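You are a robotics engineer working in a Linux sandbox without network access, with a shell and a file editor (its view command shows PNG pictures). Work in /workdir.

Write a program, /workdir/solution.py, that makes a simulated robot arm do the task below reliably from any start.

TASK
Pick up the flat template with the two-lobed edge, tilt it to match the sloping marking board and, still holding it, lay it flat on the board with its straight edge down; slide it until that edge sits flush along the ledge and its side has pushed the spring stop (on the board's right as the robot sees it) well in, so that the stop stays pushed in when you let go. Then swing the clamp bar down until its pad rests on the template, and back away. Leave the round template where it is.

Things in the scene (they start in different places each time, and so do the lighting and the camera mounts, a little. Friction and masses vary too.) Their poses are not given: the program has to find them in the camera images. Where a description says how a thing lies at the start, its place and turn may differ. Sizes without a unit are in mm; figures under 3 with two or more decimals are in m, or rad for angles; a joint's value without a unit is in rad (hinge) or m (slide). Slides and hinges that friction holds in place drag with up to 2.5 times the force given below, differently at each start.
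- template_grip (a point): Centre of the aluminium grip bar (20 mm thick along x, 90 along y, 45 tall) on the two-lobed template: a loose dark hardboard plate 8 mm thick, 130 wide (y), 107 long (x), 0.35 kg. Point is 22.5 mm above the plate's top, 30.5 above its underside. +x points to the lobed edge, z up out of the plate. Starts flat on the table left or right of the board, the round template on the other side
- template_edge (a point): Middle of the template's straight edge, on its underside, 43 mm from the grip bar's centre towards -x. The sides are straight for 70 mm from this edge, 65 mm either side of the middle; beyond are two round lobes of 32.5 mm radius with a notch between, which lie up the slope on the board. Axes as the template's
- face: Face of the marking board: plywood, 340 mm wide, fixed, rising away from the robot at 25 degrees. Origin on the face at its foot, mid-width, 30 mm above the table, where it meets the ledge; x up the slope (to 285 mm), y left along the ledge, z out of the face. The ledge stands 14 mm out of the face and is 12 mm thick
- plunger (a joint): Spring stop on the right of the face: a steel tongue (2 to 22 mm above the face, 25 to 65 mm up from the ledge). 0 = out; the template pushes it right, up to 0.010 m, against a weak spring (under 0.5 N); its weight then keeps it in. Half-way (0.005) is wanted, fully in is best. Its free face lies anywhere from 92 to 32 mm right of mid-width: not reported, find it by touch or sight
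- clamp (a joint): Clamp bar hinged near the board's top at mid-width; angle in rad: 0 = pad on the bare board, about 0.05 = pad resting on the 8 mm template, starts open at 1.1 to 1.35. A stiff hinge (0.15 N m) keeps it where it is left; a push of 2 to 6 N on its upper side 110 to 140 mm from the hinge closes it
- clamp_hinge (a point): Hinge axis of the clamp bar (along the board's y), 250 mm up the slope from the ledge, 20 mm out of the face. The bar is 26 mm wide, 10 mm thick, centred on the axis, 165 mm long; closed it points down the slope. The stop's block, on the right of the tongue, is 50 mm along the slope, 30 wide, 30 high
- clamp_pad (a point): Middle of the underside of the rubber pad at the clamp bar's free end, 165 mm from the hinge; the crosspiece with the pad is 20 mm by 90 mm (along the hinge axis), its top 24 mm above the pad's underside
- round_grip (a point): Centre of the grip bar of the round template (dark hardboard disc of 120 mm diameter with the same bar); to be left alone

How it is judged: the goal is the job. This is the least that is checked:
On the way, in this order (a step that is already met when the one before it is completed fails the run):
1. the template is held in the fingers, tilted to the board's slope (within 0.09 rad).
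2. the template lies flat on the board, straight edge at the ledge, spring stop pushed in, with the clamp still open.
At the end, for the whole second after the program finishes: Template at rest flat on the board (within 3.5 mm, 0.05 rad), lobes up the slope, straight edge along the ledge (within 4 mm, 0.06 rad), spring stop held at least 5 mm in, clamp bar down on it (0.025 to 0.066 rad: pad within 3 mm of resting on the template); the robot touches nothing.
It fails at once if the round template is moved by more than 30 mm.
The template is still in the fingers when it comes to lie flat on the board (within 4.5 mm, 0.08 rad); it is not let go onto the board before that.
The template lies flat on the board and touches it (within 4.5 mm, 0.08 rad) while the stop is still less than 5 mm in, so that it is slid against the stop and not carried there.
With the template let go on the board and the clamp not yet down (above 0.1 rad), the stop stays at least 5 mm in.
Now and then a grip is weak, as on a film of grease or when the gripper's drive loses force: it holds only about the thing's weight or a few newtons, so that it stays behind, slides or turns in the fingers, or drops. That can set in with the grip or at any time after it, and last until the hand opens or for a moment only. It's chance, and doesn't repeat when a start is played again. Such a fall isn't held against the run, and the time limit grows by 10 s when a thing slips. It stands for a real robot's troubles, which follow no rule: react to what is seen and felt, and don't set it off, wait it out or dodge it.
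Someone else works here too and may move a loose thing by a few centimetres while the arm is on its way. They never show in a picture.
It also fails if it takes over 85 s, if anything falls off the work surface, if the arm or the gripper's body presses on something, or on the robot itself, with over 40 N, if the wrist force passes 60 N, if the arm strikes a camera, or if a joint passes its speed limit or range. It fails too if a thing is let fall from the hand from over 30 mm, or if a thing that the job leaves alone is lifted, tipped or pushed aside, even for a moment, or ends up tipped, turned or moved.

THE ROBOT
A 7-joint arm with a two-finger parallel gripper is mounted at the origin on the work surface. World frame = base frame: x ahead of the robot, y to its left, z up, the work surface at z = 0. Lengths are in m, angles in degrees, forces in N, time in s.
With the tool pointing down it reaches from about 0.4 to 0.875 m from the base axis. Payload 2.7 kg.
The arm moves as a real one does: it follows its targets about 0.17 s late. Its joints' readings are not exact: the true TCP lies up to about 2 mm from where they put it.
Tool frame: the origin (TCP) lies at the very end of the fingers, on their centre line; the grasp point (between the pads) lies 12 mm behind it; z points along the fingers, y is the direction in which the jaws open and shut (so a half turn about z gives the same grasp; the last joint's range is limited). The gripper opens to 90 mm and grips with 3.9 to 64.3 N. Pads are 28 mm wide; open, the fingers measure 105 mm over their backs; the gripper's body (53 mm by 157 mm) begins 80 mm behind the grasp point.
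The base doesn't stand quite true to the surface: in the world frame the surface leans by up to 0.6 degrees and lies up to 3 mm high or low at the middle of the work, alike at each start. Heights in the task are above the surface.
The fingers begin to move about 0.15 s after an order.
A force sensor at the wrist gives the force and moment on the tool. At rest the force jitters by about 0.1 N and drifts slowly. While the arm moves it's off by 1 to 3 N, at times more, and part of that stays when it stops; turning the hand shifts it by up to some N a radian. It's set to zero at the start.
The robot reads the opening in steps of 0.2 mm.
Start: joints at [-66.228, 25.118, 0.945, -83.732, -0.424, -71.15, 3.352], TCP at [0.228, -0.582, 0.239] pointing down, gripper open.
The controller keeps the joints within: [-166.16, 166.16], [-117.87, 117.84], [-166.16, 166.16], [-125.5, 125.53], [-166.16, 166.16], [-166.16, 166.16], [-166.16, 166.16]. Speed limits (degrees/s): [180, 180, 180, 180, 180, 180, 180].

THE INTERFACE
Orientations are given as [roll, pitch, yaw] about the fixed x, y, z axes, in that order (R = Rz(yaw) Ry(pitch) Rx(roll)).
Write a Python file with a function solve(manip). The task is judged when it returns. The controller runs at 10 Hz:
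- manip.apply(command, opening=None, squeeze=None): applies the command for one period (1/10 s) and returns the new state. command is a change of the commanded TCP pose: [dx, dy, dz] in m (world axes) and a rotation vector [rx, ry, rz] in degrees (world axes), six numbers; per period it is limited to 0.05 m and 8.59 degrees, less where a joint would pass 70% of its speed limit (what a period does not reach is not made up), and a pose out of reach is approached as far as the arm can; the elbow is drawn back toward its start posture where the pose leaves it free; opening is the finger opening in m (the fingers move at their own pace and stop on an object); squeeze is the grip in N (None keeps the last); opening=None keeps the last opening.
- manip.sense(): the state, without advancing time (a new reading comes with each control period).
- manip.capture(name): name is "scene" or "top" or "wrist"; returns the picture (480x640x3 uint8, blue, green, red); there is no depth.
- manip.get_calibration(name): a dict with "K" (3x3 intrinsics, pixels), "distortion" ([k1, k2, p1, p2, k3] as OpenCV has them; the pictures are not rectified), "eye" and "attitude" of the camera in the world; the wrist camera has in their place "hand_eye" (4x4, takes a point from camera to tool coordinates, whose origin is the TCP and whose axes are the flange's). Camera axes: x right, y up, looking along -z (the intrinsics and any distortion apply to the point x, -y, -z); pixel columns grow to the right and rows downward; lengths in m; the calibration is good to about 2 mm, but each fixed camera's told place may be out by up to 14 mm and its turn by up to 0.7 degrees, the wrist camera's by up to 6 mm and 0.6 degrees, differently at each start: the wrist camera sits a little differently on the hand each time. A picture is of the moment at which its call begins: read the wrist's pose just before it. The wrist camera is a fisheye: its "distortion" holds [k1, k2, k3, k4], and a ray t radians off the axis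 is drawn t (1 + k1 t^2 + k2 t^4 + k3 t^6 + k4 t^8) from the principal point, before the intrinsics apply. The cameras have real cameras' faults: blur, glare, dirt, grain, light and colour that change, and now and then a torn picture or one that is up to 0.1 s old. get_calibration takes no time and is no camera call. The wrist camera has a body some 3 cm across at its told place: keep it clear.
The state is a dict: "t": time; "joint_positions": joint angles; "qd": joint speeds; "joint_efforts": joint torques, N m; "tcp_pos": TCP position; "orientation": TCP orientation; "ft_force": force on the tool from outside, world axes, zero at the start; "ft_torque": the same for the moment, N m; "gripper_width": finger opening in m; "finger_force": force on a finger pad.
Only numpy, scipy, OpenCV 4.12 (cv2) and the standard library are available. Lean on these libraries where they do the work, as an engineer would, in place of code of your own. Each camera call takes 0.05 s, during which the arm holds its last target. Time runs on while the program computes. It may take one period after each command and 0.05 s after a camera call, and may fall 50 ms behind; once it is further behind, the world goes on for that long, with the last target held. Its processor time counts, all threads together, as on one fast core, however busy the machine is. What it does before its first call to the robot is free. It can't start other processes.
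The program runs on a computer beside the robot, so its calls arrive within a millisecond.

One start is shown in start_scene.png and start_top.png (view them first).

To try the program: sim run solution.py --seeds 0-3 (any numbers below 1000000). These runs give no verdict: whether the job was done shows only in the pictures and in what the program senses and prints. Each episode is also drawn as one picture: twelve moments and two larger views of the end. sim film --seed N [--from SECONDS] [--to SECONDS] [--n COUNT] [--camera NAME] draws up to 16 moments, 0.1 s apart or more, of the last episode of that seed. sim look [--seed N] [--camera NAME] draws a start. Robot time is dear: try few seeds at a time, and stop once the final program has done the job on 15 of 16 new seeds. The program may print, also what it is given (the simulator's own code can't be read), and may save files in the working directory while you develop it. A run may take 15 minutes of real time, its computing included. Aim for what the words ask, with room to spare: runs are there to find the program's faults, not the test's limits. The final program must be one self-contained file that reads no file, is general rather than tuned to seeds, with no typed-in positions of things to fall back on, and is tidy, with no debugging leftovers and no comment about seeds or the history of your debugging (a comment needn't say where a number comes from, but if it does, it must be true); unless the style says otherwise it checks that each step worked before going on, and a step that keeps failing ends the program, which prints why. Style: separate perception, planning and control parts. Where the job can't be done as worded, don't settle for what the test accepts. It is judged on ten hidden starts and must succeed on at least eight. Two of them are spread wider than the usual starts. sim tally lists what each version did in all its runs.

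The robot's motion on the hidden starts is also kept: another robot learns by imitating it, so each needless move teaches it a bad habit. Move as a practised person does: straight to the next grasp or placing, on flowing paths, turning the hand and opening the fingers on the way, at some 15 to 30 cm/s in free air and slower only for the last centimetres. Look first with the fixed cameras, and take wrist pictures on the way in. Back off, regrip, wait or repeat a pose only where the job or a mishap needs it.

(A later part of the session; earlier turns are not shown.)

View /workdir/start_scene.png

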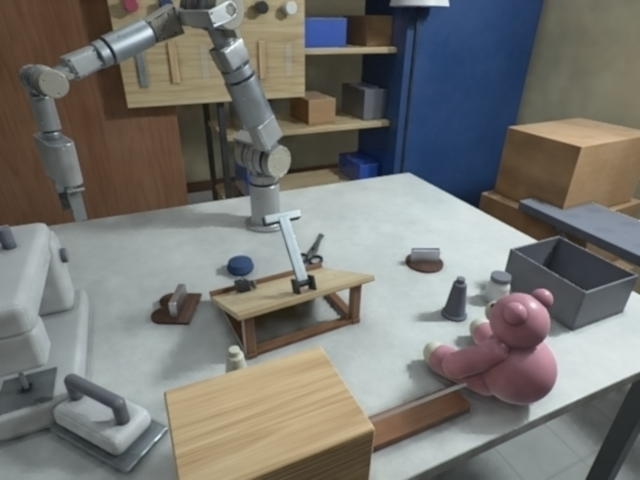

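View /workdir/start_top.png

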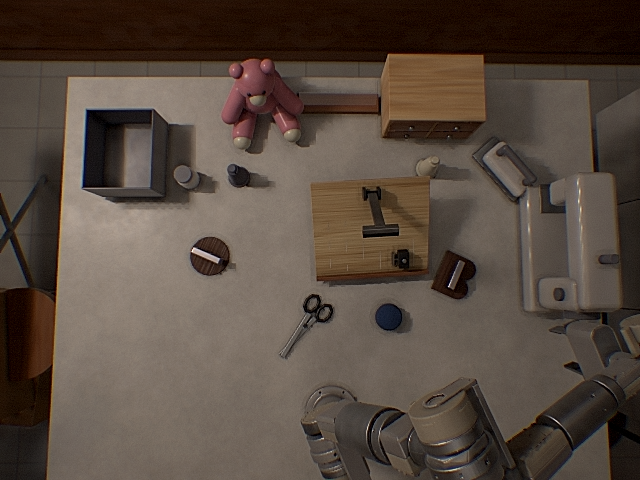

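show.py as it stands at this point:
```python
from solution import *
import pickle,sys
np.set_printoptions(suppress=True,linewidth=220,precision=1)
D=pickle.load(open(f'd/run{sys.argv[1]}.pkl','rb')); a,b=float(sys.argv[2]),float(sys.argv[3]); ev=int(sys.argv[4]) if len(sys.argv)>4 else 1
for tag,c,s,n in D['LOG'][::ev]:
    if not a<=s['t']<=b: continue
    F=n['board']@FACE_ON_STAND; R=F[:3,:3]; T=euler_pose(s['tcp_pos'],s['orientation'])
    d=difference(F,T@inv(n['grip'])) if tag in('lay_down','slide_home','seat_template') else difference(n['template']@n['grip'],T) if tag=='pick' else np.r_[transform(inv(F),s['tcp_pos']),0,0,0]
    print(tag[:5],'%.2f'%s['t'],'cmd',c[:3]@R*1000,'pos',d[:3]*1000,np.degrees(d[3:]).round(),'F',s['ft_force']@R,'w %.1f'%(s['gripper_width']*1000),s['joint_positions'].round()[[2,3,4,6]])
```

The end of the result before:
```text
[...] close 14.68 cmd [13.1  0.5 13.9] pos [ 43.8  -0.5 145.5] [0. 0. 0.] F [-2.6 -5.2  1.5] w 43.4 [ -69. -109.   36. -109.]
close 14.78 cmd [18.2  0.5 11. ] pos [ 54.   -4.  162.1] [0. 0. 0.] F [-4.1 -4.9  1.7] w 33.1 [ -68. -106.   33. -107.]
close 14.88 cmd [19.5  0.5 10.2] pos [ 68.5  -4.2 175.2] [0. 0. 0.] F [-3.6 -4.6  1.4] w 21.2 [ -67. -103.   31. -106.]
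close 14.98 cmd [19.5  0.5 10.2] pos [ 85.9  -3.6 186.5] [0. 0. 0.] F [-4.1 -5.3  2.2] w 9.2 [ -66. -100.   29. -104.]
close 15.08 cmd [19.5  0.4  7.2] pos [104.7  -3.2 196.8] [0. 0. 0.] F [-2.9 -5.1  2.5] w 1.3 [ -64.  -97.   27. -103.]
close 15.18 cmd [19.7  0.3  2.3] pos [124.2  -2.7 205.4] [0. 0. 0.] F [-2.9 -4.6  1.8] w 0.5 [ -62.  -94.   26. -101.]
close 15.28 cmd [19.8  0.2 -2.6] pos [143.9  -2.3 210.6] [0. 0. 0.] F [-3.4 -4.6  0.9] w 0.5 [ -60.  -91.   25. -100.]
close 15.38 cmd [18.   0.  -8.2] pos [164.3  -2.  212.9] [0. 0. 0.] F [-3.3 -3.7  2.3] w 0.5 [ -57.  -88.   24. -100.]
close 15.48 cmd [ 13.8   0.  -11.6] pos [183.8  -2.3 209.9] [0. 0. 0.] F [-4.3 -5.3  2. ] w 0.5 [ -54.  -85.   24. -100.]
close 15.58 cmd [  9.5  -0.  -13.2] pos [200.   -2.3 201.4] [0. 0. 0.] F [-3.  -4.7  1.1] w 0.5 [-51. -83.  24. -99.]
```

```bash
cd /workdir; python3 show.py 11 17.8 99; python3 show.py 12 5.9 11;  python3 vis.py 12:4,4.5,6.5,7,7.5,8,8.5,9,9.5,10,12.5,13
```

View /workdir/d/a.png

```text
close 17.80 cmd [-0.3  0.  -1.8] pos [128.1  -0.2  45. ] [0. 0. 0.] F [3.5 3.1 2.1] w 0.5 [-16. -96.  10. -88.]
close 17.90 cmd [-0.1 -0.  -0.9] pos [127.5  -0.3  42.2] [0. 0. 0.] F [2.9 2.8 2.5] w 0.5 [-16. -96.   9. -88.]
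close 18.00 cmd [-0.1 -0.  -0.9] pos [127.2  -0.3  40.5] [0. 0. 0.] F [2.8 2.7 1.8] w 0.5 [-15. -96.   9. -87.]
close 18.10 cmd [-0.1 -0.  -0.9] pos [126.8  -0.4  39.2] [0. 0. 0.] F [2.6 2.8 1.9] w 0.5 [-14. -96.   9. -87.]
close 18.20 cmd [-0.1  0.  -0.9] pos [126.5  -0.4  38. ] [0. 0. 0.] F [2.5 2.8 1.5] w 0.5 [-14. -96.   9. -87.]
close 18.30 cmd [-0.1 -0.  -0.9] pos [126.2  -0.5  36.8] [0. 0. 0.] F [2.6 2.6 1.8] w 0.5 [-14. -96.   8. -87.]
close 18.40 cmd [-0.1 -0.  -0.9] pos [126.1  -0.5  36.1] [0. 0. 0.] F [ 3.9  3.6 16.4] w 0.5 [-13. -96.   8. -87.]
 18.50 cmd [ 0.  -0.   5.5] pos [126.1  -0.5  35.9] [0. 0. 0.] F [ 1.6  4.1 31.5] w 0.5 [-13. -96.   8. -86.]
 18.60 cmd [-0.1 -0.1  4.1] pos [126.   -0.5  36.4] [0. 0. 0.] F [4.5 3.2 3.8] w 0.5 [-12. -96.   7. -86.]
 18.70 cmd [0. 0. 0.] pos [124.7  -0.6  37.5] [0. 0. 0.] F [ 1.1  2.6 -0.8] w 0.5 [-12. -97.   7. -86.]
 18.80 cmd [0. 0. 0.] pos [124.3  -0.8  40.2] [0. 0. 0.] F [ 0.8  2.7 -0.2] w 0.5 [-12. -97.   7. -86.]
 18.90 cmd [0. 0. 0.] pos [125.2  -0.8  42.1] [0. 0. 0.] F [1.2 2.5 0.2] w 0.5 [-11. -97.   7. -85.]
 19.00 cmd [0. 0. 0.] pos [125.8  -0.7  43.3] [0. 0. 0.] F [ 0.7  2.6 -0.1] w 0.5 [-11. -97.   7. -85.]
pick 5.93 cmd [0. 0. 0.] pos [ 1.1  1.9 -0.1] [-0.  0. -0.] F [-0.1  0.3  0.3] w 54.9 [ 14. -93. -12. 122.]
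pick 6.03 cmd [0. 0. 0.] pos [1.4 2.9 0.4] [-0.  0. -0.] F [-0.2  0.4  0.2] w 43.3 [ 13. -93. -11. 121.]
pick 6.13 cmd [0. 0. 0.] pos [1.4 2.6 0.3] [-0.  0. -0.] F [-0.1  0.   0.4] w 31.2 [ 13. -93. -11. 121.]
pick 6.23 cmd [0. 0. 0.] pos [ 1.   1.6 -0.2] [-0.  0. -0.] F [ 0.1  0.3 -0.6] w 19.9 [ 13. -92. -11. 121.]
lay_d 6.33 cmd [ 2.1 -0.1  4.6] pos [ 11.1 257.5 -37.9] [ 5. 25. 21.] F [-1.7 -0.2 -3. ] w 19.9 [ 12. -92. -10. 120.]
lay_d 6.43 cmd [ 4.1 -0.1  9.1] pos [ 12.  258.5 -37.4] [ 5. 25. 21.] F [-1.2  0.3 -3.4] w 19.9 [ 12. -92. -10. 120.]
lay_d 6.53 cmd [ 6.2 -0.2 13.7] pos [ 12.4 257.3 -33.3] [ 4. 25. 21.] F [-3.  -0.2 -3.9] w 19.9 [ 11. -92.  -9. 120.]
lay_d 6.63 cmd [ 8.3 -0.2 18.2] pos [ 17.4 256.8 -22.2] [ 4. 25. 21.] F [-1.6 -0.3 -3. ] w 19.9 [ 11. -91.  -9. 119.]
lay_d 6.88 cmd [ 8.3 -0.9 18.2] pos [ 32.6 261.    7.2] [ 5. 25. 21.] F [-1.4  0.8 -2.9] w 19.9 [ 11. -90.  -8. 119.]
lay_d 6.97 cmd [ 8.3 -0.9 18.2] pos [ 35.  259.   17.1] [ 4. 25. 21.] F [-1.7  0.8 -3.8] w 19.9 [ 11. -90.  -8. 118.]
lay_d 7.12 cmd [ 3.8 -2.7 12.9] pos [ 45.6 259.8  38.9] [ 5. 25. 21.] F [-1.   0.5 -1.8] w 19.9 [ 11. -89.  -7. 118.]
lay_d 7.22 cmd [-1.4 -4.5  6.7] pos [ 51.  259.9  49.8] [ 4. 24. 21.] F [-0.4  1.3 -2.5] w 19.9 [ 10. -89.  -7. 119.]
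lay_d 7.33 cmd [-6.7 -5.7  0.5] pos [ 52.2 259.6  59.2] [ 4. 22. 19.] F [-0.5 -0.2 -1.7] w 19.9 [  8. -90.  -7. 121.]
lay_d 7.47 cmd [-11.9  -7.5  -5.8] pos [ 46.1 255.6  61.7] [ 2. 18. 15.] F [-1.1  0.1 -1.2] w 19.9 [  5. -94.  -9. 127.]
lay_d 7.58 cmd [-11.3  -8.9  -5.9] pos [ 41.  254.2  55.7] [ 1. 14. 12.] F [ 0.6  1.  -1.8] w 19.9 [  2. -98. -12. 134.]
lay_d 7.67 cmd [ -8.1 -12.1  -4.3] pos [ 30.9 248.8  46.7] [ 0. 10.  8.] F [-1.4  0.4 -2.8] w 19.9 [  -3. -103.  -16.  143.]
lay_d 7.83 cmd [ -5.4 -15.8  -2.4] pos [ 18.7 238.6  35.8] [-0.  5.  4.] F [-2.2  0.5 -2.7] w 19.9 [ -10. -109.  -21.  154.]
lay_d 7.92 cmd [ -2.2 -18.9  -0.7] pos [ 15.3 231.5  32.3] [0. 2. 2.] F [-1.2  1.8 -2.1] w 19.9 [ -14. -111.  -23.  159.]
lay_d 8.03 cmd [ -0.4 -20.6   0.2] pos [ 12.  216.5  29.5] [0. 1. 1.] F [-2.2  0.8 -3.9] w 19.9 [ -17. -114.  -25.  162.]
lay_d 8.18 cmd [ -0.1 -20.7   0.1] pos [  9.7 190.5  28.7] [-0.  0. -0.] F [-1.6  0.5 -3.9] w 19.9 [ -21. -117.  -25.  163.]
lay_d 8.28 cmd [  0.4 -20.1  -0.2] pos [  8.9 177.   28.6] [ 0. -0.  0.] F [-1.2  0.7 -3.2] w 19.9 [ -21. -119.  -26.  162.]
lay_d 8.38 cmd [  0.4 -20.1  -0.2] pos [  7.7 158.   28.3] [ 0. -0.  0.] F [-1.7 -0.  -3.3] w 19.9 [ -22. -121.  -26.  161.]
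lay_d 8.53 cmd [  0.4 -19.9  -0.2] pos [  8.6 128.2  27.4] [-0. -0.  0.] F [-2.1 -0.1 -3. ] w 19.9 [ -24. -123.  -26.  159.]
lay_d 8.62 cmd [  0.1 -19.9  -0.1] pos [  9.3 113.   27. ] [ 0. -0.  1.] F [-3.3  2.4 -2.1] w 19.9 [ -25. -124.  -25.  156.]
lay_d 8.72 cmd [  0.1 -19.9  -0.1] pos [ 9.8 92.8 26.8] [0. 0. 0.] F [-1.5  1.2 -3.5] w 19.9 [ -28. -125.  -20.  150.]
lay_d 8.96 cmd [  0.1 -19.8  -0.1] pos [12.7 60.2 28.5] [ 0. -0. -0.] F [-1.3  0.5 -2.8] w 19.9 [ -36. -125.   -8.  136.]
lay_d 9.06 cmd [  0.1 -17.8  -0.9] pos [11.5 50.4 28.3] [ 0. -0.  0.] F [-0.5  2.3 -2.6] w 19.9 [ -38. -125.   -2.  129.]
lay_d 9.21 cmd [  0.1 -12.8  -2.6] pos [12.5 27.7 27.5] [ 0. -0. -0.] F [-1.3 -0.3 -2.3] w 19.9 [ -42. -125.    9.  117.]
lay_d 9.31 cmd [ 0.1 -7.8 -3.1] pos [11.9 18.6 26.3] [ 0. -0. -0.] F [-1.4  0.8 -3. ] w 19.9 [ -43. -125.   15.  110.]
lay_d 9.41 cmd [ 0.  -2.8 -3.6] pos [11.7 10.4 24. ] [ 0. -0.  0.] F [-2.2  0.3 -2.5] w 19.9 [ -44. -125.   19.  105.]
lay_d 9.56 cmd [-0.   0.  -3.2] pos [12.2  3.  19.8] [ 0. -0.  0.] F [-1.1  0.6 -3.1] w 19.9 [ -45. -125.   23.  100.]
lay_d 9.66 cmd [-0. -0. -2.] pos [13.8 -1.2 17.5] [ 0. -0. -0.] F [-0.6  0.1 -2.7] w 19.9 [ -45. -125.   25.   98.]
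lay_d 9.76 cmd [-0.  -0.  -1.7] pos [12.9 -2.9 14.3] [-0. -0. -0.] F [-1.3  0.  -3.1] w 19.9 [ -44. -125.   25.   98.]
lay_d 10.00 cmd [-0.  -0.  -1.4] pos [10.2 -1.1  9.3] [-0. -0. -0.] F [-1.5  0.7 -2.6] w 19.9 [ -43. -125.   26.   97.]
lay_d 10.10 cmd [-0.  0. -1.] pos [10.  -0.9  8.2] [-0. -0. -0.] F [-1.6  0.6 -3.2] w 19.9 [ -43. -125.   26.   97.]
lay_d 10.35 cmd [-0.   0.  -0.6] pos [ 9.7 -0.7  6.4] [-0. -0.  0.] F [-1.4  0.8 -3.2] w 19.9 [ -43. -125.   26.   97.]
lay_d 10.45 cmd [-0.   0.  -0.5] pos [ 9.7 -0.6  6. ] [-0. -0.  0.] F [-1.5  0.7 -3.1] w 19.9 [ -42. -125.   26.   97.]
lay_d 10.55 cmd [-0.   0.  -0.5] pos [ 9.7 -0.5  5.5] [-0. -0.  0.] F [-1.3  0.6 -2.9] w 19.9 [ -42. -125.   26.   97.]
lay_d 10.65 cmd [-0.   0.  -0.5] pos [ 9.6 -0.5  5.2] [-0.  0.  0.] F [-3.1  1.3 15.5] w 20.0 [ -42. -125.   26.   97.]
slide 10.75 cmd [-1.8 -2.5  0.2] pos [ 9.6 -0.5  5.1] [-0. -0.  0.] F [-2.  -2.5 29.6] w 20.0 [ -42. -125.   26.   97.]
slide 10.85 cmd [-1.4 -2.5  0.2] pos [ 9.6 -0.1  4.6] [ 0. -0.  0.] F [ 2.  -0.  27.2] w 19.9 [ -42. -125.   28.   95.]
slide 10.95 cmd [-1.2 -2.5  0.2] pos [ 9.4 -0.4  4.1] [ 0. -0.  0.] F [ 4.8  7.6 26.8] w 19.9 [ -43. -125.   30.   93.]
```

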